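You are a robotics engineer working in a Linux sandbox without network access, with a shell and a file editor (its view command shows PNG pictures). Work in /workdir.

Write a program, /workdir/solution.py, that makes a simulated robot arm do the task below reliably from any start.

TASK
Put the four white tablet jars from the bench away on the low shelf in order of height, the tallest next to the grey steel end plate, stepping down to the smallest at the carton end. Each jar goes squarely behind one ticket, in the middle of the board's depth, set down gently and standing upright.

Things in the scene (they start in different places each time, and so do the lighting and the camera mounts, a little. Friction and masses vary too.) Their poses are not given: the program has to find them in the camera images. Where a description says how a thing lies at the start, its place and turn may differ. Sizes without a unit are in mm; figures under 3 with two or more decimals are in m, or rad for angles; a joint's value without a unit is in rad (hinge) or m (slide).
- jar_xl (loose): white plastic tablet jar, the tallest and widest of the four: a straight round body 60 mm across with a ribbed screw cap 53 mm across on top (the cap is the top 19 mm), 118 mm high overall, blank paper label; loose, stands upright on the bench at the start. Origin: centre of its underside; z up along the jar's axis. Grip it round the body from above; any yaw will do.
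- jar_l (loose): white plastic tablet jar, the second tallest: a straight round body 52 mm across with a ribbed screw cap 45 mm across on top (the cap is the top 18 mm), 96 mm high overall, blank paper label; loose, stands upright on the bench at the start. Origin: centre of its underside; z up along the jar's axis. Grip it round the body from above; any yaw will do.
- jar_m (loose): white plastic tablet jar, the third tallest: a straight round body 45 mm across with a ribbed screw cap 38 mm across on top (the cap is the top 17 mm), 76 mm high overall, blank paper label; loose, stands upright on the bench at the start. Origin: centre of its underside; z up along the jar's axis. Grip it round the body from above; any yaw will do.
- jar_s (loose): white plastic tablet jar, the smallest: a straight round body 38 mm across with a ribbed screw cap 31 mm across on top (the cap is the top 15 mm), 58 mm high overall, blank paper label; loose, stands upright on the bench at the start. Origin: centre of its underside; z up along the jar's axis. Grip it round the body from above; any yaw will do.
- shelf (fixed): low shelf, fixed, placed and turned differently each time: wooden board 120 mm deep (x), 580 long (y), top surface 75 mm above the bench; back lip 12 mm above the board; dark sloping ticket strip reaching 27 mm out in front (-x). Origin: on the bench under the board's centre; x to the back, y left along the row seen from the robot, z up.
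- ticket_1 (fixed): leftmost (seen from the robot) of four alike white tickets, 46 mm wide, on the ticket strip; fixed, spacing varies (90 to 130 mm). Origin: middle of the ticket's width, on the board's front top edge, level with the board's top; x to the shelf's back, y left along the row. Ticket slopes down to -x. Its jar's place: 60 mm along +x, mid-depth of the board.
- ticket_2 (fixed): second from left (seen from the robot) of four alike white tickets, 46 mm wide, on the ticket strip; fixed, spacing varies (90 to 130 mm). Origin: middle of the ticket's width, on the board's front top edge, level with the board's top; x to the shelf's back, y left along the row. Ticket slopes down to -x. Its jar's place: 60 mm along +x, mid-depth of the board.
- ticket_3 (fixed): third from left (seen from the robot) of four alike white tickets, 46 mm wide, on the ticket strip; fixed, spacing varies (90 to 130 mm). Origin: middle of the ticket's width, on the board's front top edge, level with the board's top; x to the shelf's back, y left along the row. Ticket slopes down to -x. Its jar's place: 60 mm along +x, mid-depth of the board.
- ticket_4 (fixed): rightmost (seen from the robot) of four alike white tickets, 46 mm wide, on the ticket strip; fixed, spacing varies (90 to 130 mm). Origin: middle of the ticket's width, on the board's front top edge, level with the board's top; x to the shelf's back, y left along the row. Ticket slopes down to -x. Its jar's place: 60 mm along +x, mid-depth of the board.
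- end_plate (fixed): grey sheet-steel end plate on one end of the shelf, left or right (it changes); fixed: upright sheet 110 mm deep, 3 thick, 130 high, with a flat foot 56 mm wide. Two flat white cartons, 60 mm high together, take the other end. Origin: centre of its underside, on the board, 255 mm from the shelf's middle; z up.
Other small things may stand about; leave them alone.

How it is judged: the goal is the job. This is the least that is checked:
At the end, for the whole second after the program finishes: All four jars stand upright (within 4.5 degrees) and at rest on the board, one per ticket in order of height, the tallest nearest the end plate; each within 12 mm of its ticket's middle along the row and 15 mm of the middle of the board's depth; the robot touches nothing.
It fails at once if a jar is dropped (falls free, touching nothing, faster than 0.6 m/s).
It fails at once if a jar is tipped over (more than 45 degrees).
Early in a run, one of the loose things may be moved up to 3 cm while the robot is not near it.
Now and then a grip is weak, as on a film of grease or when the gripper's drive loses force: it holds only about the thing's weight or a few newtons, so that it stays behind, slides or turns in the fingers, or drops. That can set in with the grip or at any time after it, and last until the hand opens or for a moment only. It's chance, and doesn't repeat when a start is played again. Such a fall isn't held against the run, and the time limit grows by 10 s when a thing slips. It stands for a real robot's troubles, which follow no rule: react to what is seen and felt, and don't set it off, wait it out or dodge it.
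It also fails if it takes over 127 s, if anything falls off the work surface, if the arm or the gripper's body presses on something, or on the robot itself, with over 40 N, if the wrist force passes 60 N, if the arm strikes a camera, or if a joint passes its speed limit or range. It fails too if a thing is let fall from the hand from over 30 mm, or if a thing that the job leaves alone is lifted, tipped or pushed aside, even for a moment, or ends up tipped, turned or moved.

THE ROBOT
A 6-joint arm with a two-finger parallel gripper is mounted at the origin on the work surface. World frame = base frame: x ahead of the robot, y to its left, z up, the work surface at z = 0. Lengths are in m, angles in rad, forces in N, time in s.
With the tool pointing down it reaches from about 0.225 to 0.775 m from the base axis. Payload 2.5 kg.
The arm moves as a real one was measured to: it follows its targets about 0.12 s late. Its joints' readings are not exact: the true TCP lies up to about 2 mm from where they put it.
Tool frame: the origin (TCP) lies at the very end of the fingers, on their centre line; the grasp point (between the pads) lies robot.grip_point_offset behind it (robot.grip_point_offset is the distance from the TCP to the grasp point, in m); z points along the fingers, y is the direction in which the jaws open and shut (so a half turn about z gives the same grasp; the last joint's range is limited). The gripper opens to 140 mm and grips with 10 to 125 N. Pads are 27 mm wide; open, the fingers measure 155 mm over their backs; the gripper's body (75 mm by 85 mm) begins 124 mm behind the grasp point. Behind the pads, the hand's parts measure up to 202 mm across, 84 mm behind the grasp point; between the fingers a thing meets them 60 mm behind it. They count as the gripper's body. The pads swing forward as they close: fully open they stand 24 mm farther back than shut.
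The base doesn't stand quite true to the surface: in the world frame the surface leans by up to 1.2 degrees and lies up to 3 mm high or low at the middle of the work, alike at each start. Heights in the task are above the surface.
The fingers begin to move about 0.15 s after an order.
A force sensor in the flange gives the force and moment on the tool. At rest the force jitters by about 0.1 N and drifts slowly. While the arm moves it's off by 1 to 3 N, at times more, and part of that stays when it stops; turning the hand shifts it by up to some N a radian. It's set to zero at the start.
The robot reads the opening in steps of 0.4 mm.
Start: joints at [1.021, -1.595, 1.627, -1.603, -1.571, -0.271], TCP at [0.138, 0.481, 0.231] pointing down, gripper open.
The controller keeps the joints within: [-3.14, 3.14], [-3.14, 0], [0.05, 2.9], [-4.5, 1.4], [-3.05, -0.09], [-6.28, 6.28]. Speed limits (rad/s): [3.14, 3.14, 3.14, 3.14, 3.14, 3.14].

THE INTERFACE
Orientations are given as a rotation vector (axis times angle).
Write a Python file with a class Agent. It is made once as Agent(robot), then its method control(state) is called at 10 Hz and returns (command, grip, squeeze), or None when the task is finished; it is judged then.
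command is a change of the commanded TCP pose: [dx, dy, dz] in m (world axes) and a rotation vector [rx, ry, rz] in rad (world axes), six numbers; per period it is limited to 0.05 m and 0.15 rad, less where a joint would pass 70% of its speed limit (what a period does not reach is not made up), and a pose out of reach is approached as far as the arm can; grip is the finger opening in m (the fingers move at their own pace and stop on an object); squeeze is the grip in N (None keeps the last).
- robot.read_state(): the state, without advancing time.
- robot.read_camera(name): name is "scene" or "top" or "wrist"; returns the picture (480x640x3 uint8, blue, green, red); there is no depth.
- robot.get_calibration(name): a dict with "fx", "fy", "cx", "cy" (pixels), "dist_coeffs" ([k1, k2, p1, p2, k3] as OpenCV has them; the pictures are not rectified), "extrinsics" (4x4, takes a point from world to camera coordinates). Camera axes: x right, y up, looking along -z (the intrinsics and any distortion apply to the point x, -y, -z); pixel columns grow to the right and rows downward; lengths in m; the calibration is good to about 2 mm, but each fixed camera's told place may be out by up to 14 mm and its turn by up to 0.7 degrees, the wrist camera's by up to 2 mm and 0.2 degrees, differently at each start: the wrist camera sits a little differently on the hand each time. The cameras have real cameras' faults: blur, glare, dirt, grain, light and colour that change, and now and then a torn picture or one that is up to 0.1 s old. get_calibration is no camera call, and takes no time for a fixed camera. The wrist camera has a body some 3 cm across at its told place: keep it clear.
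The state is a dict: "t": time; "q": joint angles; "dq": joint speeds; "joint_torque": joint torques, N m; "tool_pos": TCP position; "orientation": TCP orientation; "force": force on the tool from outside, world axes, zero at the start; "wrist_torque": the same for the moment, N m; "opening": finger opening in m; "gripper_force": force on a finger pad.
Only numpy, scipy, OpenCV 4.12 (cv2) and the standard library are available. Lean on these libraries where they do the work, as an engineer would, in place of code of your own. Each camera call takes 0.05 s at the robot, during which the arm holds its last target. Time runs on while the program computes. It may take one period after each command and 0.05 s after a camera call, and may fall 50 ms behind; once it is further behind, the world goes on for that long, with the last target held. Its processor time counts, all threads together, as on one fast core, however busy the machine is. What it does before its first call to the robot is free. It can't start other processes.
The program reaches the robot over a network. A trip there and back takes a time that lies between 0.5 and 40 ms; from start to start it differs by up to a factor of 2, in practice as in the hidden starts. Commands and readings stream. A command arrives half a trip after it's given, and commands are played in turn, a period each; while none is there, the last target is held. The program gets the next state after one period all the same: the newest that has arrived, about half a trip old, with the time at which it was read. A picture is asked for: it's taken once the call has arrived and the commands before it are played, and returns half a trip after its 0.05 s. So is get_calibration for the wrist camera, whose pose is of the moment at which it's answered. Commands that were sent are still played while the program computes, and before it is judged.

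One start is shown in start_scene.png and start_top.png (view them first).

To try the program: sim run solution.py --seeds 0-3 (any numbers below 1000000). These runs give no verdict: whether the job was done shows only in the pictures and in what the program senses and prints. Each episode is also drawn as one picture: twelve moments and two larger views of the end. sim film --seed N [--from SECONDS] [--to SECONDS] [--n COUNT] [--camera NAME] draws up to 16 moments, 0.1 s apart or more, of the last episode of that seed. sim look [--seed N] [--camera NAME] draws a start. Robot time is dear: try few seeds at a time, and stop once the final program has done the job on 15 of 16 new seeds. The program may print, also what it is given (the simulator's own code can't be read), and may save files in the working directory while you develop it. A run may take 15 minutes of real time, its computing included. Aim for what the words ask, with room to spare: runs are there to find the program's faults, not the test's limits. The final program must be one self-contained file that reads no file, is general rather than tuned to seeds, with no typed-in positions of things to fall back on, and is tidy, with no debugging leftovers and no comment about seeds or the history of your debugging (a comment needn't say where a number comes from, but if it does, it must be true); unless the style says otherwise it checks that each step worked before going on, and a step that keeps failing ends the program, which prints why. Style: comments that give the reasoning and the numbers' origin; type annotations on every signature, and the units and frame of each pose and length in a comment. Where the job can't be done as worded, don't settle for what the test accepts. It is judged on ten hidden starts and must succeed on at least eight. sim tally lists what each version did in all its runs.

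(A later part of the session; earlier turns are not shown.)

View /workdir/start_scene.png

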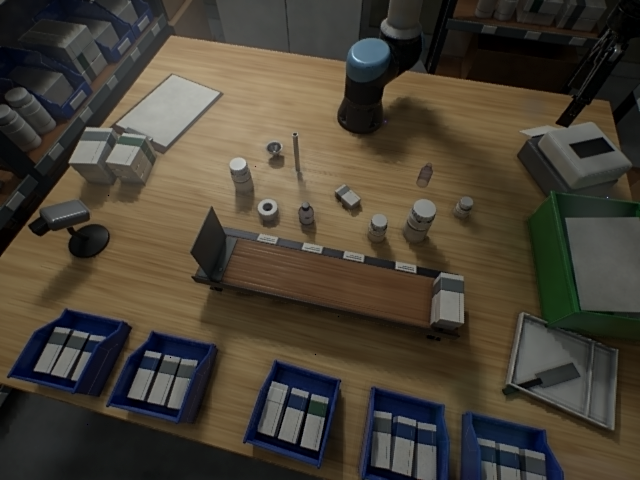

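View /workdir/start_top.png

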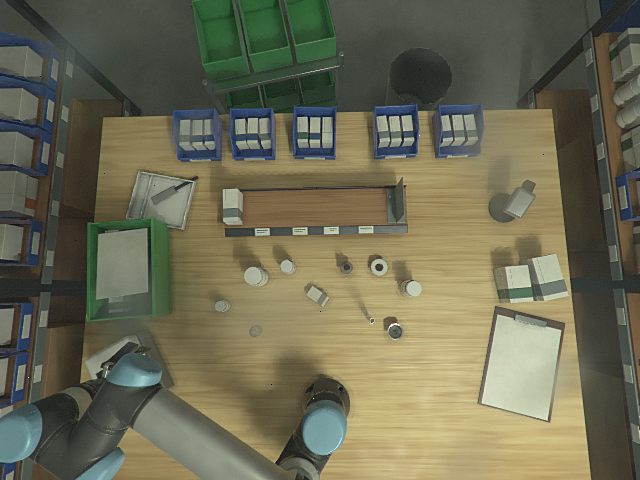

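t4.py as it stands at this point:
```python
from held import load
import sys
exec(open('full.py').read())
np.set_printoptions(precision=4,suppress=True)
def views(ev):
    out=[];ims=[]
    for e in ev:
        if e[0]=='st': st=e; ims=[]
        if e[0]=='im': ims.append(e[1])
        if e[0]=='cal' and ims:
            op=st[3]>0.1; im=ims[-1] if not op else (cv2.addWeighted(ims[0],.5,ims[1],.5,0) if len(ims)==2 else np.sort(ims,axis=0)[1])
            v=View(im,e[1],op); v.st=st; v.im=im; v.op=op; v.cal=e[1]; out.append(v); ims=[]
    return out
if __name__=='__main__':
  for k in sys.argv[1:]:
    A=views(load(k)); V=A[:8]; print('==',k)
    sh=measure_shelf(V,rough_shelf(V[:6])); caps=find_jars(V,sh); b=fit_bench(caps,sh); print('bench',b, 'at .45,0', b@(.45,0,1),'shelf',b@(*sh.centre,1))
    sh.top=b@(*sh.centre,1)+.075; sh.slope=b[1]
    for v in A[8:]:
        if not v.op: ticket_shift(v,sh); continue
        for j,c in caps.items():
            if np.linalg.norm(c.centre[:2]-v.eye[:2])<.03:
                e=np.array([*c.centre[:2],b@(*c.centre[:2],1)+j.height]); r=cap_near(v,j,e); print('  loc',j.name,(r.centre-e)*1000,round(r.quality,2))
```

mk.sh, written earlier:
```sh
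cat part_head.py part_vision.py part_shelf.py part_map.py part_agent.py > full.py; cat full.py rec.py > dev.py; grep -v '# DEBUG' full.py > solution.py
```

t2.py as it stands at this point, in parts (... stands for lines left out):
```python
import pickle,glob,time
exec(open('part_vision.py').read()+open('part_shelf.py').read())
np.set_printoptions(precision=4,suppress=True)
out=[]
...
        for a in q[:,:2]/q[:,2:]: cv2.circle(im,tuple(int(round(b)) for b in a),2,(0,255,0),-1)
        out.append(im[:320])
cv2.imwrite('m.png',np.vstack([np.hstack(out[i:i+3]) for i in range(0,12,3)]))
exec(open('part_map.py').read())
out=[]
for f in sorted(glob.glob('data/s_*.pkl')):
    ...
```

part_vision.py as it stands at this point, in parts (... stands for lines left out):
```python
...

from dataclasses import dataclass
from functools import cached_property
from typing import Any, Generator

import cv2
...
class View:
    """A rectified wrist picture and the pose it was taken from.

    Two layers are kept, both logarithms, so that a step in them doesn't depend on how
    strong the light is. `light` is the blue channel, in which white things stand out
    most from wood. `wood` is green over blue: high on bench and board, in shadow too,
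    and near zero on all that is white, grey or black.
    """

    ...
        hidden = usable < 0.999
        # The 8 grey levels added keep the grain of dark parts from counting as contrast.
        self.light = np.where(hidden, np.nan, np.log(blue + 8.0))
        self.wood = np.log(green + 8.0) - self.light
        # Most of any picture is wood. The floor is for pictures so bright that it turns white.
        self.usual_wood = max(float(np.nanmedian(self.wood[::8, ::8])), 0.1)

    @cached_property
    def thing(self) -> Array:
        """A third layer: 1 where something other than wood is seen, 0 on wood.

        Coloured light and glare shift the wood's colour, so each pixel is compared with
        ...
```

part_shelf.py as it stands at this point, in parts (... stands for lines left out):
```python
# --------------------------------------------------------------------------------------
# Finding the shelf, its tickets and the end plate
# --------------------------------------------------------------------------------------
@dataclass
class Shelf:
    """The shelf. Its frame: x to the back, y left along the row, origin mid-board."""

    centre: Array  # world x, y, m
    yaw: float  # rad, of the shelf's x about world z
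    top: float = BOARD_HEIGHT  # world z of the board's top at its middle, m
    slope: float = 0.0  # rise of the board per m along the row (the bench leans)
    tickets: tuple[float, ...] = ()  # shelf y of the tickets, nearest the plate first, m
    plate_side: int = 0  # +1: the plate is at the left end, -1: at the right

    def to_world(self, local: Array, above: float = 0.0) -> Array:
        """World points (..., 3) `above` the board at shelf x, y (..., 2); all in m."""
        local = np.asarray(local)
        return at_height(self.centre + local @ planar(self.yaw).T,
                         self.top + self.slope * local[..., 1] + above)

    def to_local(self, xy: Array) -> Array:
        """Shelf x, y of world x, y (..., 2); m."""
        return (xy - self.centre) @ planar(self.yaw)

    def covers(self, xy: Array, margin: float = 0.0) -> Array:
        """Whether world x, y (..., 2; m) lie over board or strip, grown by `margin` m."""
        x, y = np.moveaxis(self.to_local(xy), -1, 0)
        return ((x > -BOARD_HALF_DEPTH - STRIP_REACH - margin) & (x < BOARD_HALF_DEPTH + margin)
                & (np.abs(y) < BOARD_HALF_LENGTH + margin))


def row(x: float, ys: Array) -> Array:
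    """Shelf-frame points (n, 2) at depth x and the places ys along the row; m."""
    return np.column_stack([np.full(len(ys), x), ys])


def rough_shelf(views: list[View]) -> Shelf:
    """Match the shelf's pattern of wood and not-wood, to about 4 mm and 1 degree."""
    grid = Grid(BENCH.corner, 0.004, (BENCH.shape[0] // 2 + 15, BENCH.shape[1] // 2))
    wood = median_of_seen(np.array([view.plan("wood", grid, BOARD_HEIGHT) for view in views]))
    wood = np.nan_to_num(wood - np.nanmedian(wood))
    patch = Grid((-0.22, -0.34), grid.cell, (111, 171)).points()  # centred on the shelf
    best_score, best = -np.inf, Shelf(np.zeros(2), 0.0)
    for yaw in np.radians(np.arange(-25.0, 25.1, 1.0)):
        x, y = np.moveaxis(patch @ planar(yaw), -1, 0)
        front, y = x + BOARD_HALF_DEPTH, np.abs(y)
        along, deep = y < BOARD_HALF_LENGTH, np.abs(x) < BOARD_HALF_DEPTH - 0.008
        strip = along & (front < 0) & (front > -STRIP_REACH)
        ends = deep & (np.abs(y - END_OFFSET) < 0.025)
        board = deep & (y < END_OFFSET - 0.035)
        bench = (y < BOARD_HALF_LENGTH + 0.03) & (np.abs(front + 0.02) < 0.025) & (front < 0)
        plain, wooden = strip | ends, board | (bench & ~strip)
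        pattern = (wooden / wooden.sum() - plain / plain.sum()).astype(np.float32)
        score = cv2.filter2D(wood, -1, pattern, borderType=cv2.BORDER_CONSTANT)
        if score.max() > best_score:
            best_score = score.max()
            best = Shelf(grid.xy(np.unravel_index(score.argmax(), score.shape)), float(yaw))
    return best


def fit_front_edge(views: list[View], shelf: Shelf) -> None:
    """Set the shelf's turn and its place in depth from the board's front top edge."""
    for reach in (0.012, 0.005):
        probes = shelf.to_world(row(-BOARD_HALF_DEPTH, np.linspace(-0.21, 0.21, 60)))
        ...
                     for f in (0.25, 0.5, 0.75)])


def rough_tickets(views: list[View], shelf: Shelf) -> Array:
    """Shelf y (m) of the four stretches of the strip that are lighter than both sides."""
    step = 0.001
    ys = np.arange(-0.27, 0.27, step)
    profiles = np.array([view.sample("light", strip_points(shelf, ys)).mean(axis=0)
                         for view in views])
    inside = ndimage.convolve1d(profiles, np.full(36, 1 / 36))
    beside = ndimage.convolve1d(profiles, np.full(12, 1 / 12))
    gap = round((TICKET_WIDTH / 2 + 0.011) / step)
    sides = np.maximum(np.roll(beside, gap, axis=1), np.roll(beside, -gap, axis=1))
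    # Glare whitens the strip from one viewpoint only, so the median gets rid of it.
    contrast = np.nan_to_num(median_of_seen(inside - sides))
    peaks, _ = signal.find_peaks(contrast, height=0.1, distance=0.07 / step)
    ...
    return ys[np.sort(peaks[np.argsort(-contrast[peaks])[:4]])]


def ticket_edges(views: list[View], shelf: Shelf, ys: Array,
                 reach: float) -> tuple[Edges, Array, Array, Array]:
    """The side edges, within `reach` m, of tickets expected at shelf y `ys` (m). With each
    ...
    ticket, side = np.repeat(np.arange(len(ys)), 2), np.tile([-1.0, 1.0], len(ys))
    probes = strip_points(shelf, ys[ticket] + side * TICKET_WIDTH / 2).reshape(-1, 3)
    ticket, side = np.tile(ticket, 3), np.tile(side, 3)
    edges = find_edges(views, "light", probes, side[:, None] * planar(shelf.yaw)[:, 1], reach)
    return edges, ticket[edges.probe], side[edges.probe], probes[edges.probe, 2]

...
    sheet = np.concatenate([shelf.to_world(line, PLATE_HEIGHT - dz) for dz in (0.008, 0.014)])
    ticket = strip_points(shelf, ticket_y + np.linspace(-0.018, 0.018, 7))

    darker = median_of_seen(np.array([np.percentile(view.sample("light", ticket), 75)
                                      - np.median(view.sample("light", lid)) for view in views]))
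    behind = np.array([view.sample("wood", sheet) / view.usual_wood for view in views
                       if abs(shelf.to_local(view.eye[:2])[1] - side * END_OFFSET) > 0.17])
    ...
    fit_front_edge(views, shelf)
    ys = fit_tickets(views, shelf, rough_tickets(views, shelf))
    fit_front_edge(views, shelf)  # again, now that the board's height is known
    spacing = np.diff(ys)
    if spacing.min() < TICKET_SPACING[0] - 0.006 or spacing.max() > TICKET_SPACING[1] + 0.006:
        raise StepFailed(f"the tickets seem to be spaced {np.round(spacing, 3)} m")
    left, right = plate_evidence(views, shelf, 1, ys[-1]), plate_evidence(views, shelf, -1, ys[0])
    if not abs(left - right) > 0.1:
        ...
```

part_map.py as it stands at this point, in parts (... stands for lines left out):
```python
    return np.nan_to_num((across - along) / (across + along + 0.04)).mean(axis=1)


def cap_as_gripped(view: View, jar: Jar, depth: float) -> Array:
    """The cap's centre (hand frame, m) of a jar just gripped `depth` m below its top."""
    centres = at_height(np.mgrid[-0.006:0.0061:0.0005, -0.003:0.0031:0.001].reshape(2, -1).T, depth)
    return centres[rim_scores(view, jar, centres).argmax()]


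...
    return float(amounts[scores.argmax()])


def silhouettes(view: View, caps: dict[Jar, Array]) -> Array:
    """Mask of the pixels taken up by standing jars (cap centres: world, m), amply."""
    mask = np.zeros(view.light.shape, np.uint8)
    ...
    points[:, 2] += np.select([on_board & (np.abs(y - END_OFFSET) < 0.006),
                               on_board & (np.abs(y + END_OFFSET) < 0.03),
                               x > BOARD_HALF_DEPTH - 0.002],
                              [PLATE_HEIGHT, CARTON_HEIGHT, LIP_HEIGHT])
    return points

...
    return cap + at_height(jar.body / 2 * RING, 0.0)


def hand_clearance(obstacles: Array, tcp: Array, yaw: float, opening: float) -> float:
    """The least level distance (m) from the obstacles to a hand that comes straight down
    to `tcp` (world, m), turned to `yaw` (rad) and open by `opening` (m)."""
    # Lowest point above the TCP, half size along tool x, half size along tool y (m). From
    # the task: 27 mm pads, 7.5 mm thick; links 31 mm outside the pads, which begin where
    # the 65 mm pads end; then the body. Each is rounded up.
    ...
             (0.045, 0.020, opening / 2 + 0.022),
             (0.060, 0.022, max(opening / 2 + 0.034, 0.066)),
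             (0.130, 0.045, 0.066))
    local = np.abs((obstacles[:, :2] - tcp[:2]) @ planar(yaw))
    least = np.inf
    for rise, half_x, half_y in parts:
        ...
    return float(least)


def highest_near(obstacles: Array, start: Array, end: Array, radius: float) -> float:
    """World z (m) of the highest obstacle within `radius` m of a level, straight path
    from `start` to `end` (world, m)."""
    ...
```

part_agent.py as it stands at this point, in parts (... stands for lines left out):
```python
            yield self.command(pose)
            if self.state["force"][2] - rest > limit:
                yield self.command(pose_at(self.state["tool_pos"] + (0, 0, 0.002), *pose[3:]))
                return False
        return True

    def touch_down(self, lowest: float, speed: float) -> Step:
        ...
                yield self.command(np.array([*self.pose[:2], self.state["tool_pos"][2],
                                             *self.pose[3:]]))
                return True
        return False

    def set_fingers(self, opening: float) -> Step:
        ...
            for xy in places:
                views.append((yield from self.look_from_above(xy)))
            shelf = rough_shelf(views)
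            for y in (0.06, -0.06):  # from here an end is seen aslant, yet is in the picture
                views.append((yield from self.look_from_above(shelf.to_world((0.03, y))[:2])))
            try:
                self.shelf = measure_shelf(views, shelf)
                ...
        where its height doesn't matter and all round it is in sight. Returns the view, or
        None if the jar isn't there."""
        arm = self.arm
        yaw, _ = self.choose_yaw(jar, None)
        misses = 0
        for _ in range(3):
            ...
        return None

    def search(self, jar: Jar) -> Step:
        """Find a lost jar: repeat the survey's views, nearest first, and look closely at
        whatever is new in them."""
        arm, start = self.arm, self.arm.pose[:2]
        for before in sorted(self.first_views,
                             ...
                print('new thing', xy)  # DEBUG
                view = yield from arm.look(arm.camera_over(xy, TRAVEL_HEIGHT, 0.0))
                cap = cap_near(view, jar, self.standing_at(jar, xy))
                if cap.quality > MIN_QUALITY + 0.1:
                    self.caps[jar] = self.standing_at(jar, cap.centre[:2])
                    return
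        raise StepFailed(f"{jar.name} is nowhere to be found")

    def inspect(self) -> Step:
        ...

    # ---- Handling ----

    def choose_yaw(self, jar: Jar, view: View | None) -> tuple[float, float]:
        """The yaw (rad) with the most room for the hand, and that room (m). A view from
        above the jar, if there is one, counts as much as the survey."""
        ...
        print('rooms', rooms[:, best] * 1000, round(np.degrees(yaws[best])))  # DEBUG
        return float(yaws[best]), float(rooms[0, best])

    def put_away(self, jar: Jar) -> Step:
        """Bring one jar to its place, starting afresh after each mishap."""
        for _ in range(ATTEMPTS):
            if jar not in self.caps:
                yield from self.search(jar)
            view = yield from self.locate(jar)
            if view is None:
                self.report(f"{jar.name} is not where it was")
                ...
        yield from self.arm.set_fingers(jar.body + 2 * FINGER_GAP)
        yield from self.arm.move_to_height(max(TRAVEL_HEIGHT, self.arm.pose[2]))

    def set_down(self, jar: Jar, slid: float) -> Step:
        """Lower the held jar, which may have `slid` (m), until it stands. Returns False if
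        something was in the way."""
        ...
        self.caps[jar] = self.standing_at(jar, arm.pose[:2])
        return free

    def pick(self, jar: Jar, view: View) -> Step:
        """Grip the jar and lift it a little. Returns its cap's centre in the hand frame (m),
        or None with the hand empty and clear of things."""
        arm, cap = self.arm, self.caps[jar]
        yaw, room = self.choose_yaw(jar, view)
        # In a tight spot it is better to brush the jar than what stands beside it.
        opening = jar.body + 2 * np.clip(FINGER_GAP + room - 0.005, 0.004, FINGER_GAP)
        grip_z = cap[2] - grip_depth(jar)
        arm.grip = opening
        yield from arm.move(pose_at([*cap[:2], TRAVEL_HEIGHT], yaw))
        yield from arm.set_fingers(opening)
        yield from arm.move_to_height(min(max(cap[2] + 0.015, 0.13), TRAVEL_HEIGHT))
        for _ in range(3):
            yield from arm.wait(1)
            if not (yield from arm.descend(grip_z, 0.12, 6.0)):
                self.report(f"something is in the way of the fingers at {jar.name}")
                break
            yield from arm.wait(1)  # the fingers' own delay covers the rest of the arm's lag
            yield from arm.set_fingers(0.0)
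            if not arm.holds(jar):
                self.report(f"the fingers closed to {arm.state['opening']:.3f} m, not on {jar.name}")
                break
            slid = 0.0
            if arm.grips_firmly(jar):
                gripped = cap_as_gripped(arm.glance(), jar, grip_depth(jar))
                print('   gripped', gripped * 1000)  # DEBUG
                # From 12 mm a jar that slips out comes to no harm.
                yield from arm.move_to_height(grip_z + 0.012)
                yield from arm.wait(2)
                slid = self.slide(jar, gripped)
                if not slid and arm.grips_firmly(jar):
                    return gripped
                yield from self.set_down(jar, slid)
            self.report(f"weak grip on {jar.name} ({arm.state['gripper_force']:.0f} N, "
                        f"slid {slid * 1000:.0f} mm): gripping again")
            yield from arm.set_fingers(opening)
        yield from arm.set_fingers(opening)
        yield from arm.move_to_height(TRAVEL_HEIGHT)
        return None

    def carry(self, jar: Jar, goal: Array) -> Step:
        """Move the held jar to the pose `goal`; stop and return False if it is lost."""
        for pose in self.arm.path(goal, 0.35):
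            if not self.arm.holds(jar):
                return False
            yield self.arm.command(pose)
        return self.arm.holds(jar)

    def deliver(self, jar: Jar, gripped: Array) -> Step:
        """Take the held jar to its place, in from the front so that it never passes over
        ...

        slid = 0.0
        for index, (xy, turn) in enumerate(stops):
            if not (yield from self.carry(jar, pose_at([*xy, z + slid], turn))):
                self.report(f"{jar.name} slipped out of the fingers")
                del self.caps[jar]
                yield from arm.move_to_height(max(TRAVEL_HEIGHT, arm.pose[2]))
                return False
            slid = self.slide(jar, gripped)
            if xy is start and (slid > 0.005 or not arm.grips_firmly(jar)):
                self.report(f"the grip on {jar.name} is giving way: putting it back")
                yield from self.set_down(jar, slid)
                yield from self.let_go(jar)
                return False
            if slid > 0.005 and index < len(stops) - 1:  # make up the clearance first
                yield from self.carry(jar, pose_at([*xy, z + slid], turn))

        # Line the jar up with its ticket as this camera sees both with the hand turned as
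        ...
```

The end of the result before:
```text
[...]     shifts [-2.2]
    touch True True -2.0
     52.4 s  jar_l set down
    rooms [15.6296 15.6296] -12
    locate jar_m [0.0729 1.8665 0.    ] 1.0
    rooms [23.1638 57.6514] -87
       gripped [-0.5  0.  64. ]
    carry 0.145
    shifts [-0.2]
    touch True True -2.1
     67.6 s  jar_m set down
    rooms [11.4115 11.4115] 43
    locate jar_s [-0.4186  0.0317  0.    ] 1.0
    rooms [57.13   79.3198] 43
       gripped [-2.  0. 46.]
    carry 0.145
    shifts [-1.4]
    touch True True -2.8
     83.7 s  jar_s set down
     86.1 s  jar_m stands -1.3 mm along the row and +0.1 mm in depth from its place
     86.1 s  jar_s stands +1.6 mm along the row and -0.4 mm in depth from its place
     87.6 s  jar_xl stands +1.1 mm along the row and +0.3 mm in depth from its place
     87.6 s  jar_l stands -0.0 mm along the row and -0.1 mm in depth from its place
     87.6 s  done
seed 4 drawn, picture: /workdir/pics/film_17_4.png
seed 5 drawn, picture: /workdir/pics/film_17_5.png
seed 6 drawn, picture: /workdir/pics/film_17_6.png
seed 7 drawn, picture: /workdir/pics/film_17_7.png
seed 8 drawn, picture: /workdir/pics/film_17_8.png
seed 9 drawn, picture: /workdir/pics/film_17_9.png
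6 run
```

```bash
cd /workdir; cat > sv.py <<'E'
from t4 import *
A=views(load(sys.argv[1])); I=[v.im for v in A[:9]]
cv2.imwrite('m.png',np.vstack([np.hstack(I[i:i+3]) for i in (0,3,6)]))
print(rough_shelf(A[:7]),[v.usual_wood for v in A[:9]])
E
python3 sv.py 298625
```

View /workdir/m.png

```text
Shelf(centre=array([ 0.644, -0.088]), yaw=-0.017453292519943295, top=0.075, slope=0.0, tickets=(), plate_side=0) [0.21007680892944336, 0.2137761116027832, 0.20574235916137695, 0.21835899353027344, 0.2154369354248047, 0.2086353302001953, 0.20584821701049805, 0.20500755310058594, 0.21299219131469727]
```

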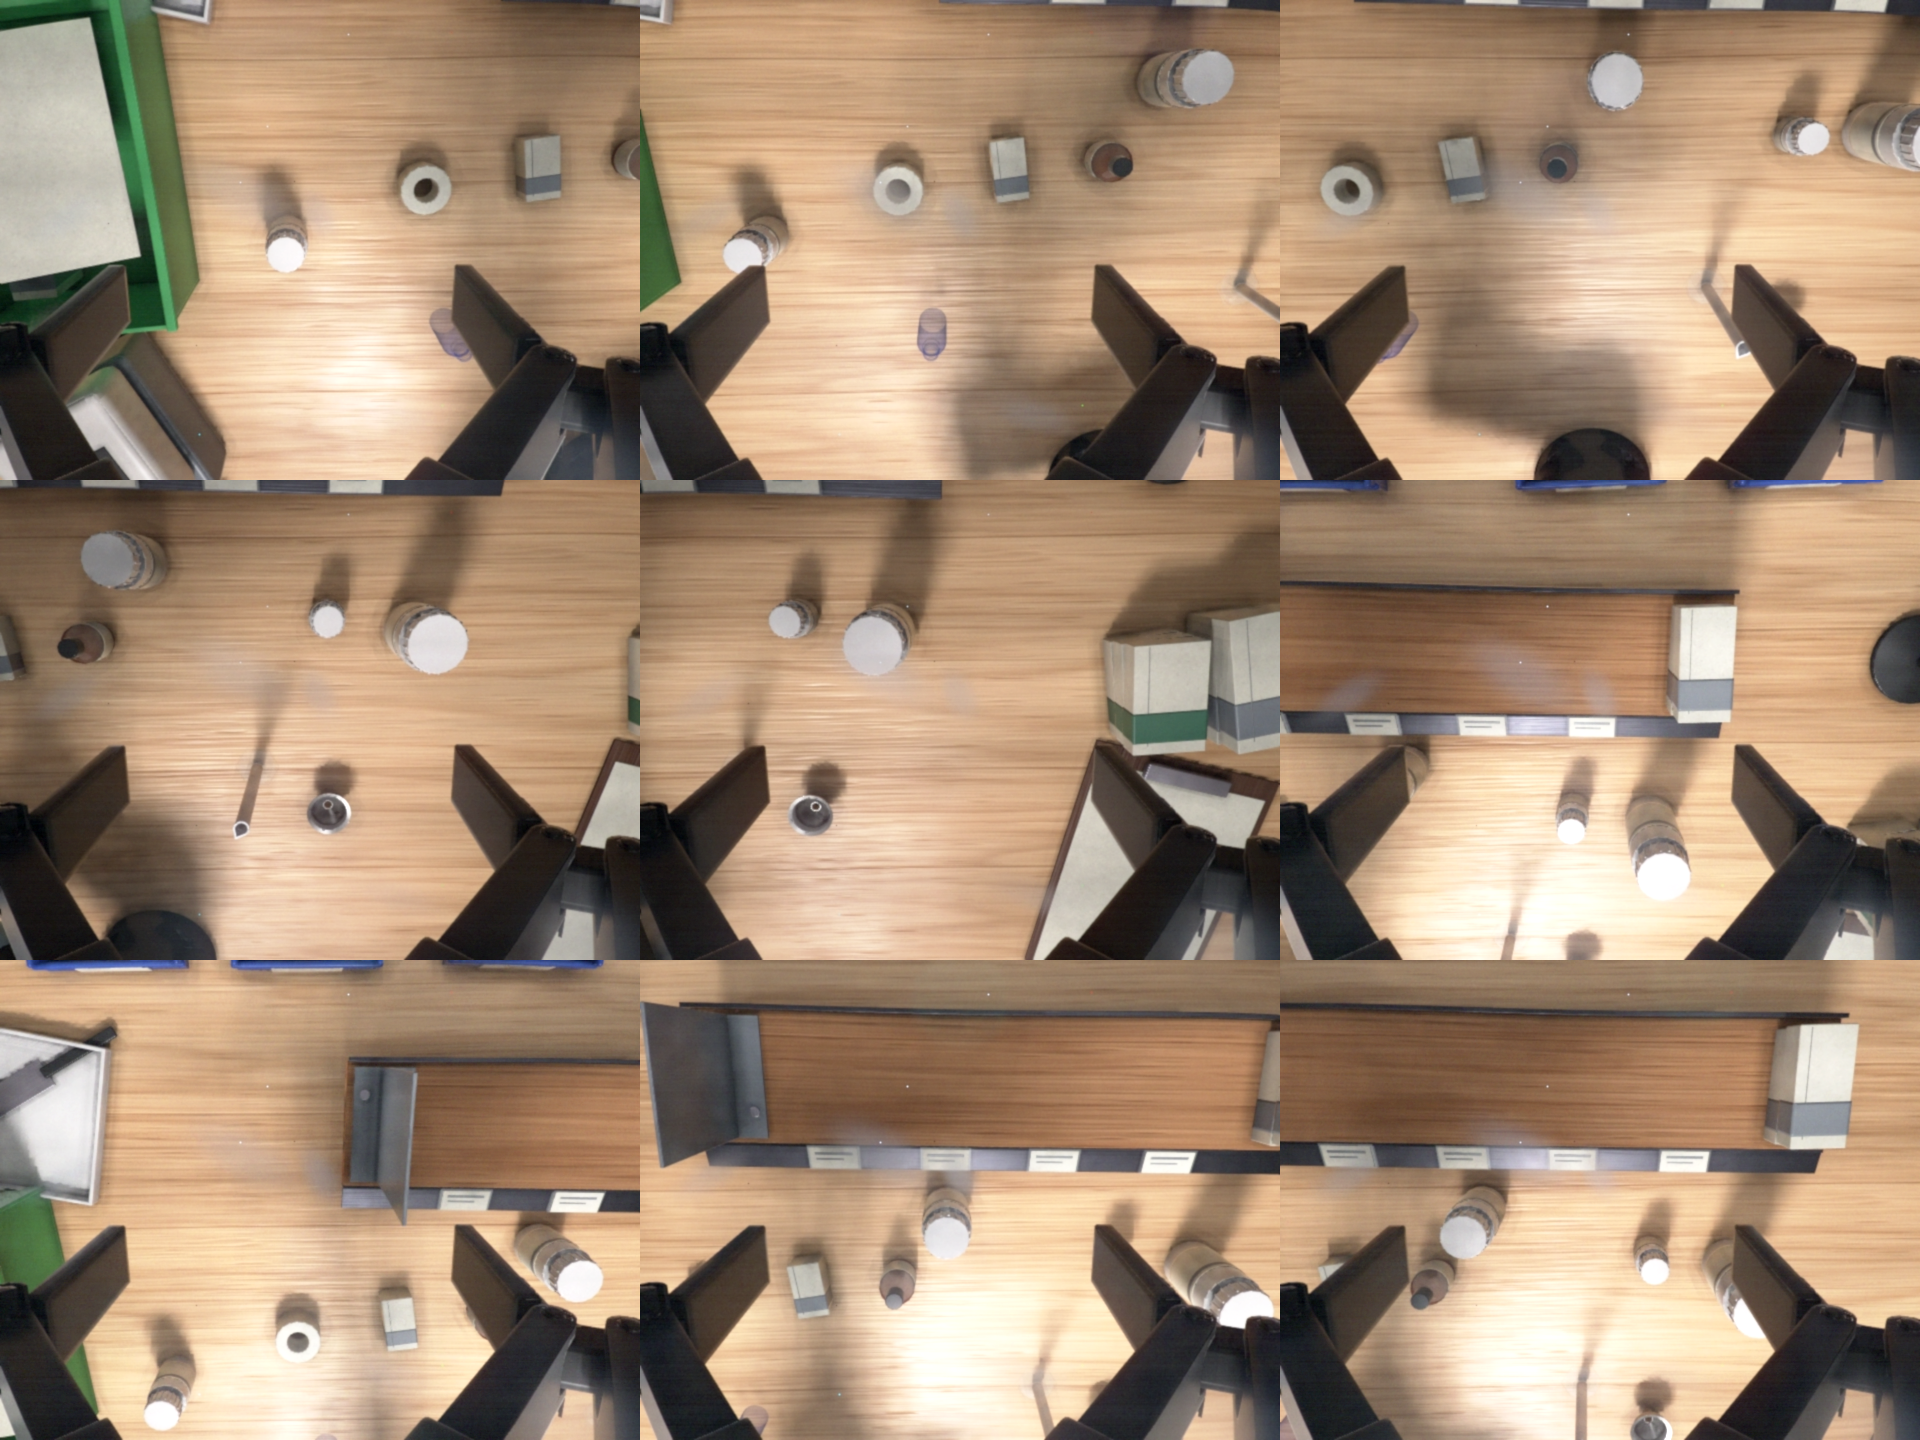

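```bash
cd /workdir; python3 - <<'E'
from t4 import *
A=views(load('411829')); sh=measure_shelf(A[:9],rough_shelf(A[:7])); I=[]
for v in A:
    if 54<v.st[1]['t']<60 or v is A[-1]:
        im=cv2.undistort(v.im,np.array([[485,0,310.5],[0,485,219],[0,0,1]]),v.cal['dist_coeffs'])
        for x,z in[(-.087,-.008),(-.06,0),(.06,0),(0,0)]:
            for a in v.pixels(sh.to_world(row(x,np.linspace(-.29,.29,30)),z)): cv2.circle(im,tuple(int(round(b)) for b in a),1,(0,255,0),-1)
        I.append(im)
ev=load('411829'); H=[]
for e in ev:
    if e[0]=='st': st=e
    if e[0]=='im' and st[3]<.01 and st[1]['t']>57: H.append(e[1])
cv2.imwrite('m.png',np.vstack([np.hstack([I[0],I[-1]]),np.hstack(H[:2])]))
E
```

View /workdir/m.png

```text
end 1 0.11809158 0.0 26
end -1 1.149004 1.0 18
```

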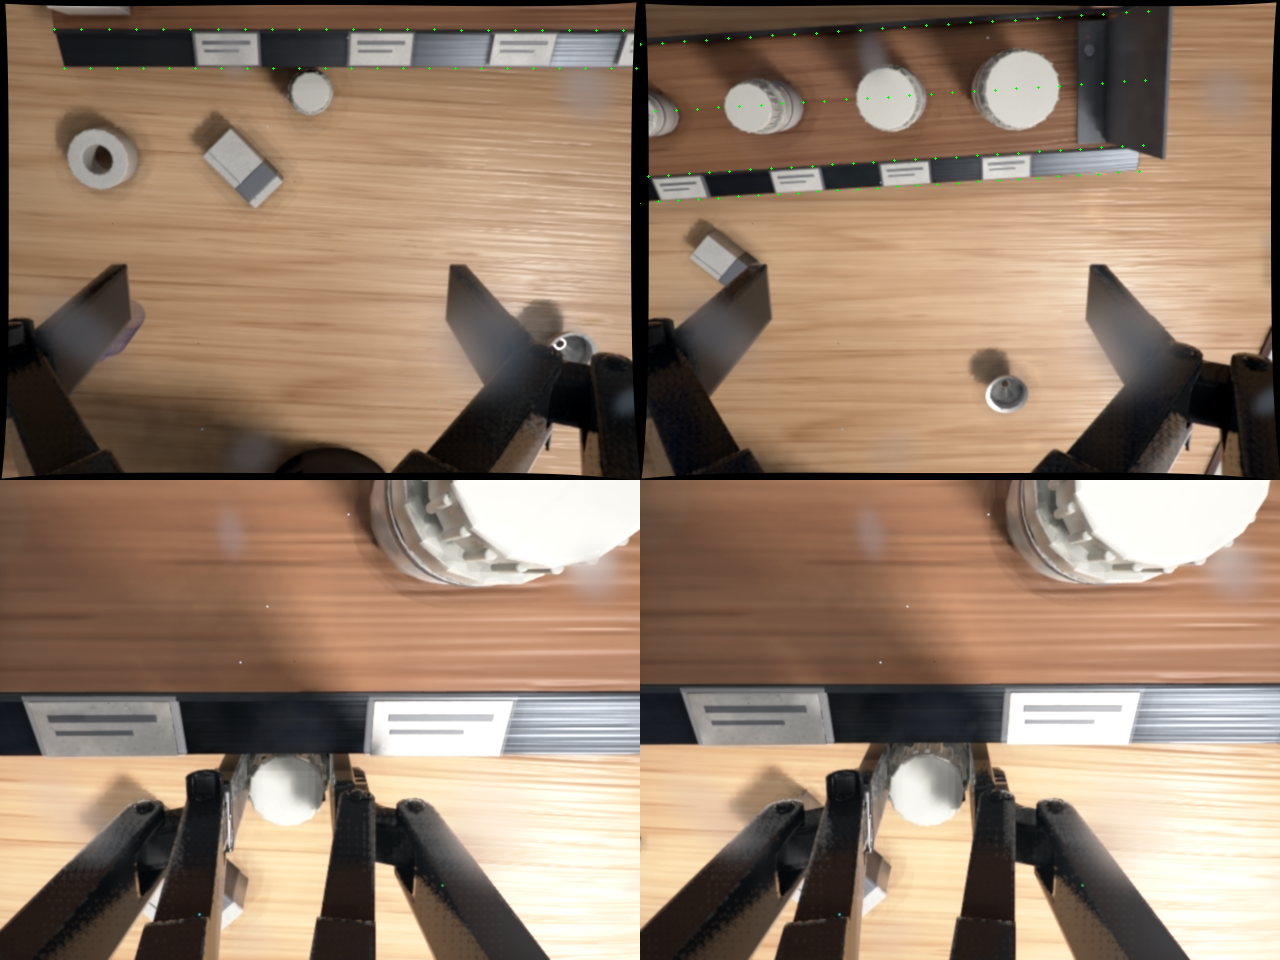

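```bash
cd /workdir; python3 - <<'E'
s=open('part_vision.py').read()
s=s.replace('''        self.wood = np.log(green + 8.0) - self.light
''','''        self.wood = np.log(green + 8.0) - self.light
        self.paper = self.light + self.wood
''').replace('''    Two layers are kept, both logarithms, so that a step in them doesn't depend on how
    strong the light is. `light` is the blue channel, in which white things stand out
    most from wood. `wood` is green over blue: high on bench and board, in shadow too,
    and near zero on all that is white, grey or black.''','''    Its layers are logarithms, so that a step in them doesn't depend on how strong the
    light is. `light` is the blue channel, in which white things stand out most from wood.
    `paper` is the green one, in which tickets stand out more from the strip's bluish
    sheen. `wood` is green over blue: high on bench and board, in shadow too, and near
    zero on all that is white, grey or black.''').replace("A third layer: 1","One more layer: 1")
open('part_vision.py','w').write(s)

s=open('part_shelf.py').read()
s=s.replace('view.sample("light", strip_points','view.sample("paper", strip_points').replace('find_edges(views, "light", probes, side','find_edges(views, "paper", probes, side').replace('view.sample("light", ticket)','view.sample("paper", ticket)').replace('view.sample("light", lid)','view.sample("paper", lid)')
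a=s.index("    # Glare whitens the strip"); b=s.index("def ticket_edges")
s=s[:a]+'''    # Glare can whiten the strip, but not from every viewpoint: so each view may speak for
    # a ticket, up to a limit, and none against.
    contrast = np.nansum(np.clip(inside - sides, 0.0, 0.5), axis=0)
    peaks, _ = signal.find_peaks(contrast, height=0.15, distance=0.02 / step)
    rows = [list(four) for four in combinations(peaks, 4) if well_spaced(ys[list(four)], 0.012)]
    if not rows:
        raise StepFailed("no row of four tickets found")
    return ys[max(rows, key=lambda four: contrast[four].sum())]


'''+s[b:]
s=s.replace('''def rough_tickets(''','''def well_spaced(ys: Array, slack: float) -> bool:
    """Whether rising shelf y (m) are spaced as tickets are, give or take `slack` m."""
    spacing = np.diff(ys)
    return spacing.min() > TICKET_SPACING[0] - slack and spacing.max() < TICKET_SPACING[1] + slack


def rough_tickets(''')
s=s.replace('''    spacing = np.diff(ys)
    if spacing.min() < TICKET_SPACING[0] - 0.006 or spacing.max() > TICKET_SPACING[1] + 0.006:
        raise StepFailed(f"the tickets seem to be spaced {np.round(spacing, 3)} m")''','''    if not well_spaced(ys, 0.005):
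        raise StepFailed(f"the tickets seem to be spaced {np.diff(ys).round(3)} m")''')
open('part_shelf.py','w').write(s)
s=open('part_vision.py').read()
s=s.replace("from typing","from itertools import combinations\nfrom typing"); open('part_vision.py','w').write(s)

s=open('part_map.py').read()
s=s.replace('''def cap_as_gripped(view: View, jar: Jar, depth: float) -> Array:
    """The cap's centre (hand frame, m) of a jar just gripped `depth` m below its top."""
    centres = at_height(np.mgrid[-0.006:0.0061:0.0005, -0.003:0.0031:0.001].reshape(2, -1).T, depth)
''','''def cap_as_gripped(view: View, jar: Jar, expected: Array) -> Array:
    """The cap's centre of a jar just gripped, on a level with `expected`; hand frame, m."""
    near = np.mgrid[-0.006:0.0061:0.0005, -0.003:0.0031:0.001].reshape(2, -1).T
    centres = expected + at_height(near, 0.0)
''')
s=s.replace('''                              [PLATE_HEIGHT, CARTON_HEIGHT, LIP_HEIGHT])''','''                              [PLATE_HEIGHT, CARTON_HEIGHT, LIP_HEIGHT])''')
s=s.replace('''def silhouettes(''','''@dataclass
class Lying:
    """A jar on its side."""

    centre: Array  # middle of its axis, world, m
    heading: float  # rad about world z, of its axis from underside to cap
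    quality: float  # 0 to 1: the share of its outline that was found


def fit_lying(view: View, jar: Jar, guess: Array) -> Lying:
    """Fit a jar on its side to a view from above, its middle near `guess` (world, m)."""
    grid = Grid((guess[0] - 0.11, guess[1] - 0.11), 0.002, (111, 111))
    thing = np.nan_to_num(view.plan("thing", grid, guess[2]))
    patch = Grid((-0.08, -0.08), grid.cell, (81, 81)).points()
    near = np.linalg.norm(grid.points() - guess[:2], axis=-1) < 0.035
    matches = []
    for heading in np.radians(np.arange(0.0, 180.0, 6.0)):
        beyond = (np.abs(patch @ planar(heading)) - (jar.height / 2, jar.body / 2)).max(axis=-1)
        inside, border = beyond < 0.0, (beyond > 0.002) & (beyond < 0.010)
        pattern = (inside / inside.sum() - border / border.sum()).astype(np.float32)
        score = np.where(near, cv2.filter2D(thing, -1, pattern), -1.0)
        matches.append((score.max(), heading, *np.unravel_index(score.argmax(), score.shape)))
    _, heading, *cell = max(matches)
    centre = np.array([*grid.xy(cell), guess[2]])
    both_ways = [fit_outline(view, jar, centre, way) for way in (heading, heading - np.pi)]
    print('lying', both_ways)  # DEBUG
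    return max(both_ways, key=lambda lying: lying.quality)


def fit_outline(view: View, jar: Jar, centre: Array, heading: float) -> Lying:
    """Refine a lying jar's middle (world, m) and heading (rad) from its outline. With the
    cap at the wrong end, the outline misses by 3.5 mm at both ends and scores less."""
    end, body, cap = jar.height / 2, jar.body / 2, jar.cap / 2
    # Probes in the jar's frame (x along it, z up; m), each followed by its outward normal.
    # The ends show as their upper rims.
    stations = ([(x, body) for x in np.linspace(0.004 - end, 0.012 - end, 4)]
                + [(x, body) for x in np.linspace(0.016 - end, end - jar.cap_height - 0.01, 6)]
                + [(x, cap) for x in np.linspace(end - 0.011, end - 0.003, 4)])
    outline = np.array([(x, s * r, 0.0, 0.0, s) for x, r in stations for s in (-1.0, 1.0)]
                       + [(s * end, r * np.sin(a), r * np.cos(a), s, 0.0)
                          for s, r in ((-1.0, body), (1.0, cap)) for a in np.linspace(-0.6, 0.6, 4)])
    for reach in (0.007, 0.005):
        probes = centre + at_height(outline[:, :2] @ planar(heading).T, outline[:, 2])
        edges = find_edges([view], "wood", probes, -outline[:, 3:] @ planar(heading).T, reach)
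        if len(edges.probe) < len(outline) // 2:
            return Lying(centre, heading, 0.0)
        seen, model = edges.on_level(probes[edges.probe, 2]), outline[edges.probe]

        def misses(p: Array) -> Array:
            local = (seen - centre[:2] - p[:2]) @ planar(heading + p[2] / end)
            return np.sum((local - model[:, :2]) * model[:, 3:], axis=1) - p[3]  # p[3]: blur

        fit = robust_fit(misses, np.zeros(4))
        centre, heading = centre + (*fit.x[:2], 0.0), heading + fit.x[2] / end
    size_fits = abs(fit.x[3]) < 0.003
    return Lying(centre, heading, size_fits * np.sum(np.abs(fit.fun) < 0.0015) / len(outline))


def silhouettes(''')
s=s.replace('''def highest_near(''','''def room_to_lean(obstacles: Array, tcp: Array, heading: float, opening: float) -> bool:
    """Whether a hand open by `opening` (m), leaning 45 degrees towards `heading` (rad),
    can come straight down to `tcp` (world, m)."""
    along, across = ((obstacles[:, :2] - tcp[:2]) @ planar(heading)).T
    for rise, half_x, half_y in hand_parts(opening):
        # The part's underside, plus 5 mm, rises at 45 degrees from its lowest corner.
        underside = tcp[2] + np.abs(along - (rise + half_x) * 0.707) + (rise - half_x) * 0.707
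        if np.any((along > (rise - half_x) * 0.707 - 0.005) & (np.abs(across) < half_y + 0.004)
                  & (obstacles[:, 2] > underside - 0.005)):
            return False
    return True


def highest_near(''')
a=s.index("    # Lowest point above the TCP"); b=s.index("    local = np.abs((obstacles")
s=s[:a]+s[b:].replace("in parts:","in hand_parts(opening):",1)
s=s.replace('''def hand_clearance(''','''def hand_parts(opening: float) -> tuple[tuple[float, float, float], ...]:
    """The hand, open by `opening` (m), as boxes: how far behind the TCP each begins, and
    its half sizes along tool x and y (m). From the task: 27 mm pads, 7.5 mm thick; links
    31 mm outside the pads; the body. The rest is read off pictures and rounded up."""
    return ((0.0, 0.0135, opening / 2 + 0.009),
            (0.045, 0.016, opening / 2 + 0.022),
            (0.060, 0.020, max(opening / 2 + 0.034, 0.066)),
            (0.130, 0.045, 0.066))


def hand_clearance(''')
open('part_map.py','w').write(s)

s=open('part_agent.py').read()
s=s.replace('''            for y in (0.06, -0.06):  # from here an end is seen aslant, yet is in the picture
                views.append((yield from self.look_from_above(shelf.to_world((0.03, y))[:2])))''','''            # From these an end is seen aslant, yet is in the picture; and as they differ in
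            # depth, the strip is unlikely to glare in both.
            for local in ((0.07, 0.06), (0.0, -0.06)):
                views.append((yield from self.look_from_above(shelf.to_world(local)[:2])))''')
# grasp choice with offset
a=s.index("    def choose_yaw("); b=s.index("    def put_away(")
s=s[:a]+'''    def choose_grasp(self, jar: Jar, view: View | None) -> tuple[Array, float]:
        """The pose to grip a standing jar in with the most room for the hand, and that room
        (m). A view from above the jar, if there is one, counts as much as the survey."""
        cap, opening = self.caps[jar], jar.body + 2 * FINGER_GAP
        known = self.obstacles(jar)
        known = known[(np.linalg.norm(known[:, :2] - cap[:2], axis=1) < 0.11)
                      & (known[:, 2] > cap[2] - grip_depth(jar) - 0.005)]
        maps = [known] if view is None else [known, outlines_near(view, jar, cap, self.shelf)]
        choices = []
        for yaw in self.shelf.yaw + np.radians(np.arange(-108.0, 109.0, 6.0)):
            turning = abs(yaw - self.arm.pose[3]) + abs(self.shelf_yaw(yaw) - yaw)
            # The pads are wide enough to take the jar 6 mm off their middle, if that helps.
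            for offset in (0.0, -0.006, 0.006):
                tcp = cap + (*(offset * planar(yaw)[:, 0]), -grip_depth(jar))
                rooms = [hand_clearance(points, tcp, yaw, opening) for points in maps]
                # Room beyond 18 mm gains nothing; a radian of turning costs 1 mm of it.
                merit = np.minimum(rooms, 0.018).mean() - 0.001 * turning
                if offset:
                    merit = min(merit, 0.008) - 0.002
                choices.append((merit, rooms[0], pose_at(tcp, yaw)))
        _, room, pose = max(choices, key=lambda choice: choice[0])
        print('room', round(room * 1000, 1), round(_ * 1000, 1), round(np.degrees(pose[3])), (pose[:2] - cap[:2]) * 1000)  # DEBUG
        return pose, room

'''+s[b:]
s=s.replace("yaw, _ = self.choose_yaw(jar, None)","yaw = self.choose_grasp(jar, None)[0][3]")
a=s.index("    def pick("); b=s.index("    def carry(")
s=s[:a]+'''    def pick(self, jar: Jar, view: View) -> Step:
        """Grip the jar and lift it a little. Returns its cap's centre in the hand frame (m),
        or None with the hand empty and clear of things."""
        arm, cap = self.arm, self.caps[jar]
        grasp, room = self.choose_grasp(jar, view)
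        expected = np.array([*((cap - grasp[:3])[:2] @ planar(grasp[3])), grip_depth(jar)])
        # In a tight spot it is better to brush the jar than what stands beside it.
        opening = jar.body + 2 * np.clip(FINGER_GAP + room - 0.005, 0.005, FINGER_GAP)
        # A jar may stand right against the ticket strip; it is eased 6 mm clear as it rises.
        lifted = grasp + (0.0, 0.0, 0.012, 0.0, 0.0)  # from 12 mm a slip does no harm
        x = self.shelf.to_local(cap[:2])[0]
        if x < -BOARD_HALF_DEPTH and self.shelf.covers(cap[:2], jar.body / 2 + 0.006):
            overlap = x + BOARD_HALF_DEPTH + STRIP_REACH + jar.body / 2 + 0.006
            lifted[:2] -= min(overlap, 0.02) * planar(self.shelf.yaw)[:, 0]

        arm.grip = opening
        yield from arm.move(pose_at([*grasp[:2], TRAVEL_HEIGHT], grasp[3]))
        yield from arm.set_fingers(opening)
        yield from arm.move_to_height(np.clip(cap[2] + 0.015, 0.13, TRAVEL_HEIGHT))
        for _ in range(3):
            if not (yield from self.close_on(jar, grasp[2])):
                break
            slid = 0.0
            if arm.grips_firmly(jar):
                gripped = cap_as_gripped(arm.glance(), jar, expected)
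                print('   gripped', gripped * 1000)  # DEBUG
                yield from arm.move(lifted)
                yield from arm.wait(2)
                slid = self.slide(jar, gripped)
                if not slid and arm.grips_firmly(jar):
                    return gripped
                yield from self.set_down(jar, jar.height - grip_depth(jar), slid)
            self.report(f"weak grip on {jar.name} ({arm.state['gripper_force']:.0f} N, "
                        f"slid {slid * 1000:.0f} mm): gripping again")
            yield from arm.set_fingers(opening)
        yield from arm.set_fingers(opening)
        yield from arm.move_to_height(TRAVEL_HEIGHT)
        return None

'''+s[b:]
a=s.index("    def set_down("); b=s.index("    def pick(")
s=s[:a]+'''    def set_down(self, jar: Jar, hang: float, slid: float) -> Step:
        """Lower the held jar until it rests. Its lowest point was `hang` m below the TCP
        and may have `slid` m since. Returns False if something was in the way."""
        arm = self.arm
        seated = self.ground(arm.pose[:2]) + hang  # TCP, world z, m
        # Heights are good to about 3 mm, so the last 5 mm are done by touch.
        free = yield from arm.descend(min(seated + 1.2 * slid + 0.005, arm.pose[2]), 0.1, 6.0)
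        yield from arm.settle()
        # In a weak grip the jar gives way too easily to be felt, but 6 mm lower it must
        # be down. At 6 mm/s the arm's lag makes the touch about 8 N.
        touched = yield from arm.touch_down(seated - 0.006, 0.010 if slid > 0.005 else 0.006)  # DEBUGKEEP
        print('touch', free, touched, round((arm.pose[2] - seated) * 1000, 1))  # DEBUG
        self.caps[jar] = self.standing_at(jar, arm.pose[:2])
        return free

    def close_on(self, jar: Jar, z: float) -> Step:
        """Come down to the world height z (m) and close; returns whether the jar is held."""
        arm = self.arm
        yield from arm.wait(1)
        if not (yield from arm.descend(z, 0.12, 6.0)):
            self.report(f"something is in the way of the fingers at {jar.name}")
            return False
        yield from arm.wait(1)  # the fingers' own delay covers the rest of the arm's lag
        yield from arm.set_fingers(0.0)
        if not arm.holds(jar):
            self.report(f"the fingers closed to {arm.state['opening']:.3f} m, not on {jar.name}")
        return arm.holds(jar)

'''.replace("  # DEBUGKEEP","")+s[b:]
s=s.replace("self.set_down(jar, slid)","self.set_down(jar, hang, slid)")
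s=s.replace('''    def carry(self, jar: Jar, goal: Array) -> Step:
        """Move the held jar to the pose `goal`; stop and return False if it is lost."""
        for pose in self.arm.path(goal, 0.35):
            if not self.arm.holds(jar):
                return False
            yield self.arm.command(pose)
        return self.arm.holds(jar)
''','''    def carry(self, jar: Jar, goal: Array, speed: float = 0.35) -> Step:
        """Move the held jar to the pose `goal` at up to `speed` m/s. If it is lost on the
        way, stop, go up out of its way and return False."""
        arm = self.arm
        for pose in arm.path(goal, speed):
            if not arm.holds(jar):
                break
            yield arm.command(pose)
        if arm.holds(jar):
            return True
        self.report(f"{jar.name} slipped out of the fingers")
        self.caps.pop(jar, None)
        yield from arm.move_to_height(max(SURVEY_HEIGHT, arm.pose[2]))
        return False
''')
s=s.replace('''                self.report(f"{jar.name} slipped out of the fingers")
                del self.caps[jar]
                yield from arm.move_to_height(max(TRAVEL_HEIGHT, arm.pose[2]))
                return False
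''','''                return False
''')
s=s.replace('''                yield from self.carry(jar, pose_at([*xy, z + slid], turn))
''','''                yield from arm.move_to_height(z + slid)
''')
s=s.replace('''        """Find a lost jar: repeat the survey's views, nearest first, and look closely at
        whatever is new in them."""''','''        """Find a lost jar: repeat the survey's views, nearest first, and look closely at
        whatever is new in them. Returns how it lies, or None if it stands."""''')
s=s.replace('''                if cap.quality > MIN_QUALITY + 0.1:
                    self.caps[jar] = self.standing_at(jar, cap.centre[:2])
                    return
''','''                lying = fit_lying(view, jar, np.array([*xy, self.ground(xy) + jar.body / 2]))
                print('cap', cap)  # DEBUG
                if cap.quality > max(0.6, lying.quality):
                    self.report(f"{jar.name} found standing")
                    self.caps[jar] = self.standing_at(jar, cap.centre[:2])
                    return None
                if lying.quality > 0.6:
                    self.report(f"{jar.name} found lying")
                    return lying
''')
s=s.replace('''                yield from self.search(jar)
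''','''                lying = yield from self.search(jar)
                if lying is not None:
                    yield from self.stand_up(jar, lying)
                    if jar not in self.caps:
                        continue
''')
s+='''
    def stand_up(self, jar: Jar, lying: Lying) -> Step:
        """Stand a fallen jar in its place: grip it with the hand leaning 45 degrees towards
        its cap, and swing the hand over to 45 degrees the other way.

        Where there is no room to lean, it is gripped from straight above instead and laid
        on the board, cap to the front, to be stood up from there in the next attempt.
        """
        arm, radius, opening = self.arm, jar.body / 2, jar.body + 2 * FINGER_GAP
        axis = at_height(planar(lying.heading)[:, 0], 0.0)
        point = lying.centre + 0.03 * jar.height * axis  # near its middle; clear of the palm
        depth = min(0.015, (radius - 0.015) / 0.707)  # m past the axis; pads 5 mm off the ground
        tcp = point - 0.707 * depth * (axis + (0.0, 0.0, 1.0))
        obstacles = self.obstacles(jar)
        obstacles = obstacles[obstacles[:, 2] > point[2] - radius + 0.005]
        wrist = (tcp + 0.24 * axis)[:2]  # 0.34 m behind the TCP, at 45 degrees
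        yaw = (lying.heading + 2 * np.pi) % (2 * np.pi) - np.pi  # the camera on the upper side
        if 0.24 < np.linalg.norm(wrist) < 0.78 and room_to_lean(obstacles, tcp, lying.heading, opening):
            grasp, hang = pose_at(tcp, yaw, -np.pi / 4), 0.53 * jar.height - 0.707 * depth
            end = pose_at([*self.slot(jar, 0.707 * depth), TRAVEL_HEIGHT + hang],
                          self.shelf.yaw + np.copysign(np.pi, yaw), np.pi / 4)
        else:
            grasp, hang = pose_at(point - (0.0, 0.0, radius - 0.012), yaw), 0.012
            end = pose_at([*self.slot(jar, -0.015), TRAVEL_HEIGHT + hang], self.shelf.yaw)
            if hand_clearance(obstacles, grasp[:3], yaw, opening) < -0.003:
                raise StepFailed(f"{jar.name} lies too close to other things to be gripped")

        arm.grip = opening
        yield from arm.move(np.array([*grasp[:2], TRAVEL_HEIGHT, *grasp[3:]]), 0.25)
        yield from arm.move_to_height(grasp[2] + 0.07)
        yield from arm.settle()
        if not ((yield from self.close_on(jar, grasp[2])) and arm.grips_firmly(jar)):
            yield from self.let_go(jar)
            return
        for goal in (np.array([*grasp[:2], end[2], *grasp[3:]]), end):
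            if not (yield from self.carry(jar, goal, 0.25)):
                return
        yield from arm.move_to_height(self.ground(end[:2]) + hang + 0.04)
        yield from self.set_down(jar, hang, 0.003)
        yield from self.let_go(jar)
        if not end[4]:
            del self.caps[jar]  # it still lies
        self.report(f"{jar.name} " + ("stood up" if end[4] else "laid on the board"))
'''
open('part_agent.py','w').write(s)
E
cat > drop.py <<'E'
_B=Agent
class Agent(_B):
    """dev only: lets one jar go mid-carry to exercise the recovery"""
    n=0
    def carry(s,jar,goal,speed=0.35):
        if jar is JARS[s.key%4] and s.n<2:
            s.n+=1
            if s.n==2:
                P=s.arm.path(goal,speed)
                for p in P[:int(len(P)*0.7)]: yield s.arm.command(p)
                s.arm.grip=0.14
                for p in P[int(len(P)*0.7):][:3]: yield s.arm.command(p)
                yield from s.arm.wait(2)
        return (yield from super().carry(jar,goal,speed))
E
sh mk.sh; cat dev.py drop.py > devdrop.py; cat > t6.py <<'E'
from t4 import *
for k,n in [(298625,9),(411829,9),(109720,8),(170275,8),(227651,8),(83334,8),(16345,9),(43994,9),(100900,9),(90480,9)]:
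    V=views(load(k))[:n]; sh=measure_shelf(V,rough_shelf(V[:n-2])); print(k,np.array(sh.tickets),round(sh.top,4),round(sh.slope,4),[round(c.quality,2) for c in find_jars(V,sh).values()])
E
python3 t6.py | grep -v ^jar;  sim run devdrop.py --seeds 5 | grep -v 'in hand'
```

```text
end 1 0.86272955 1.0 18
end -1 0.08088446 0.0 18
298625 [ 0.1732  0.0636 -0.0426 -0.1538] 0.0777 0.0063 [0.92, 0.8, 0.77, 0.85]
end 1 0.12583017 0.0 26
end -1 1.1681862 1.0 18
411829 [-0.1581 -0.0589  0.0485  0.1643] 0.0777 0.0064 [0.99, 0.94, 0.91, 0.94]
end 1 0.0 0.0 18
end -1 0.13887858 1.0 18
109720 [-0.1584 -0.0628  0.0582  0.176 ] 0.0758 0.0078 [0.59, 0.58, 0.53, 0.47]
end 1 0.132123 0.0 23
end -1 0.87013125 1.0 18
170275 [-0.1705 -0.0557  0.0551  0.1624] 0.0771 0.0033 [0.96, 0.89, 0.81, 0.57]
end 1 0.6177013 1.0 18
end -1 0.025990725 0.1111111111111111 18
227651 [ 0.1748  0.0567 -0.0564 -0.1614] 0.0741 -0.0052 [0.96, 0.98, 0.94, 0.69]
end 1 0.81590915 1.0 18
end -1 -0.0015301704 0.0 18
83334 [ 0.1708  0.0667 -0.0489 -0.1553] 0.0723 0.0124 [0.94, 0.94, 0.88, 0.76]
end 1 -0.047531366 0.0 18
end -1 0.9251883 0.16666666666666666 18
16345 [-0.1591 -0.0589  0.059   0.1595] 0.0764 0.0119 [0.83, 0.89, 0.66, 0.64]
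end 1 1.1619077 1.0 18
end -1 0.08595538 0.0 18
43994 [ 0.1619  0.0449 -0.0617 -0.1588] 0.0736 0.0037 [1.0, 0.96, 0.94, 0.9]
end 1 0.9277992 1.0 18
end -1 -0.06454992 0.0 18
100900 [ 0.1744  0.0628 -0.0581 -0.164 ] 0.0769 0.0076 [0.8, 0.68, 0.68, 0.52]
end 1 0.013489246 0.7777777777777778 18
end -1 0.67734575 1.0 18
90480 [-0.1584 -0.0665  0.0432  0.1712] 0.0772 0.0031 [0.99, 0.9, 0.86, 0.81]
seed 5: ran (55.44 s, 0.68 s of it while the program computed)
  peaks (forces smoothed over 0.04 s; joint_speed as a share of its limit): {'wrist_N': 8.03, 'joint_speed': 0.59}
  printed:
    key 43994
    end 1 1.1125441 0.9444444444444444 18
    end -1 0.11664176 0.0 18
    jar_m [0.3685 0.2528 0.0008] 0.99 0.44
    jar_s [ 0.4711  0.1483 -0.0003] 0.96 0.49
    jar_l [ 0.4596 -0.1169 -0.0019] 0.92 0.33
    jar_xl [ 0.3499 -0.2878 -0.0033] 0.9 0.29
    [0.6029 0.004 ] -0.037988366080075456 0.0754907108694457 0.0025372851713769615 [ 0.1619  0.045  -0.0617 -0.159 ] bench [ 0.0033  0.0068 -0.0023]
     13.8 s  found the jars and the shelf, its end plate on the left
    room 19.7 16.5 10 [0. 0.]
    locate jar_xl [0.0186 0.5278 0.    ] 1.0
    room 54.7 16.6 10 [0. 0.]
       gripped [-1.5  0.  66. ]
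    carry 0.145
    shifts [-0.6667]
    touch True True -1.4
     27.8 s  jar_xl set down
    room 19.1 15.5 16 [0. 0.]
    locate jar_l [0.0402 0.2037 0.    ] 1.0
    room 19.1 16.7 16 [0. 0.]
       gripped [-1.5  0.  66. ]
    carry 0.145
    shifts [-0.6]
    touch True True -0.6
     41.0 s  jar_l set down
    room 10.3 6.0 22 [5.57   2.2305]
    locate jar_m [0.0059 0.7853 0.    ] 1.0
    room 22.2 16.8 28 [0. 0.]
       gripped [-1.5  0.  64. ]
    carry 0.145
     49.4 s  jar_m slipped out of the fingers
    new thing [ 0.4849 -0.1515]
    lying [Lying(centre=array([ 0.4858, -0.1519,  0.0208]), heading=np.float64(1.6246891244762076), quality=np.float64(0.7222222222222222)), Lying(centre=array([ 0.4858, -0.1523,  0.0208]), heading=np.float64(-1.4406177183275137), quality=np.float64(1.0))]
    cap Cap(centre=array([ 0.4846, -0.1493,  0.0743]), quality=0.8333333333333334, baseline=0.0)
     53.9 s  jar_m found lying
     53.9 s  giving up: jar_m lies too close to other things to be gripped
seed 5 drawn, picture: /workdir/pics/film_18_5.png
1 run
```

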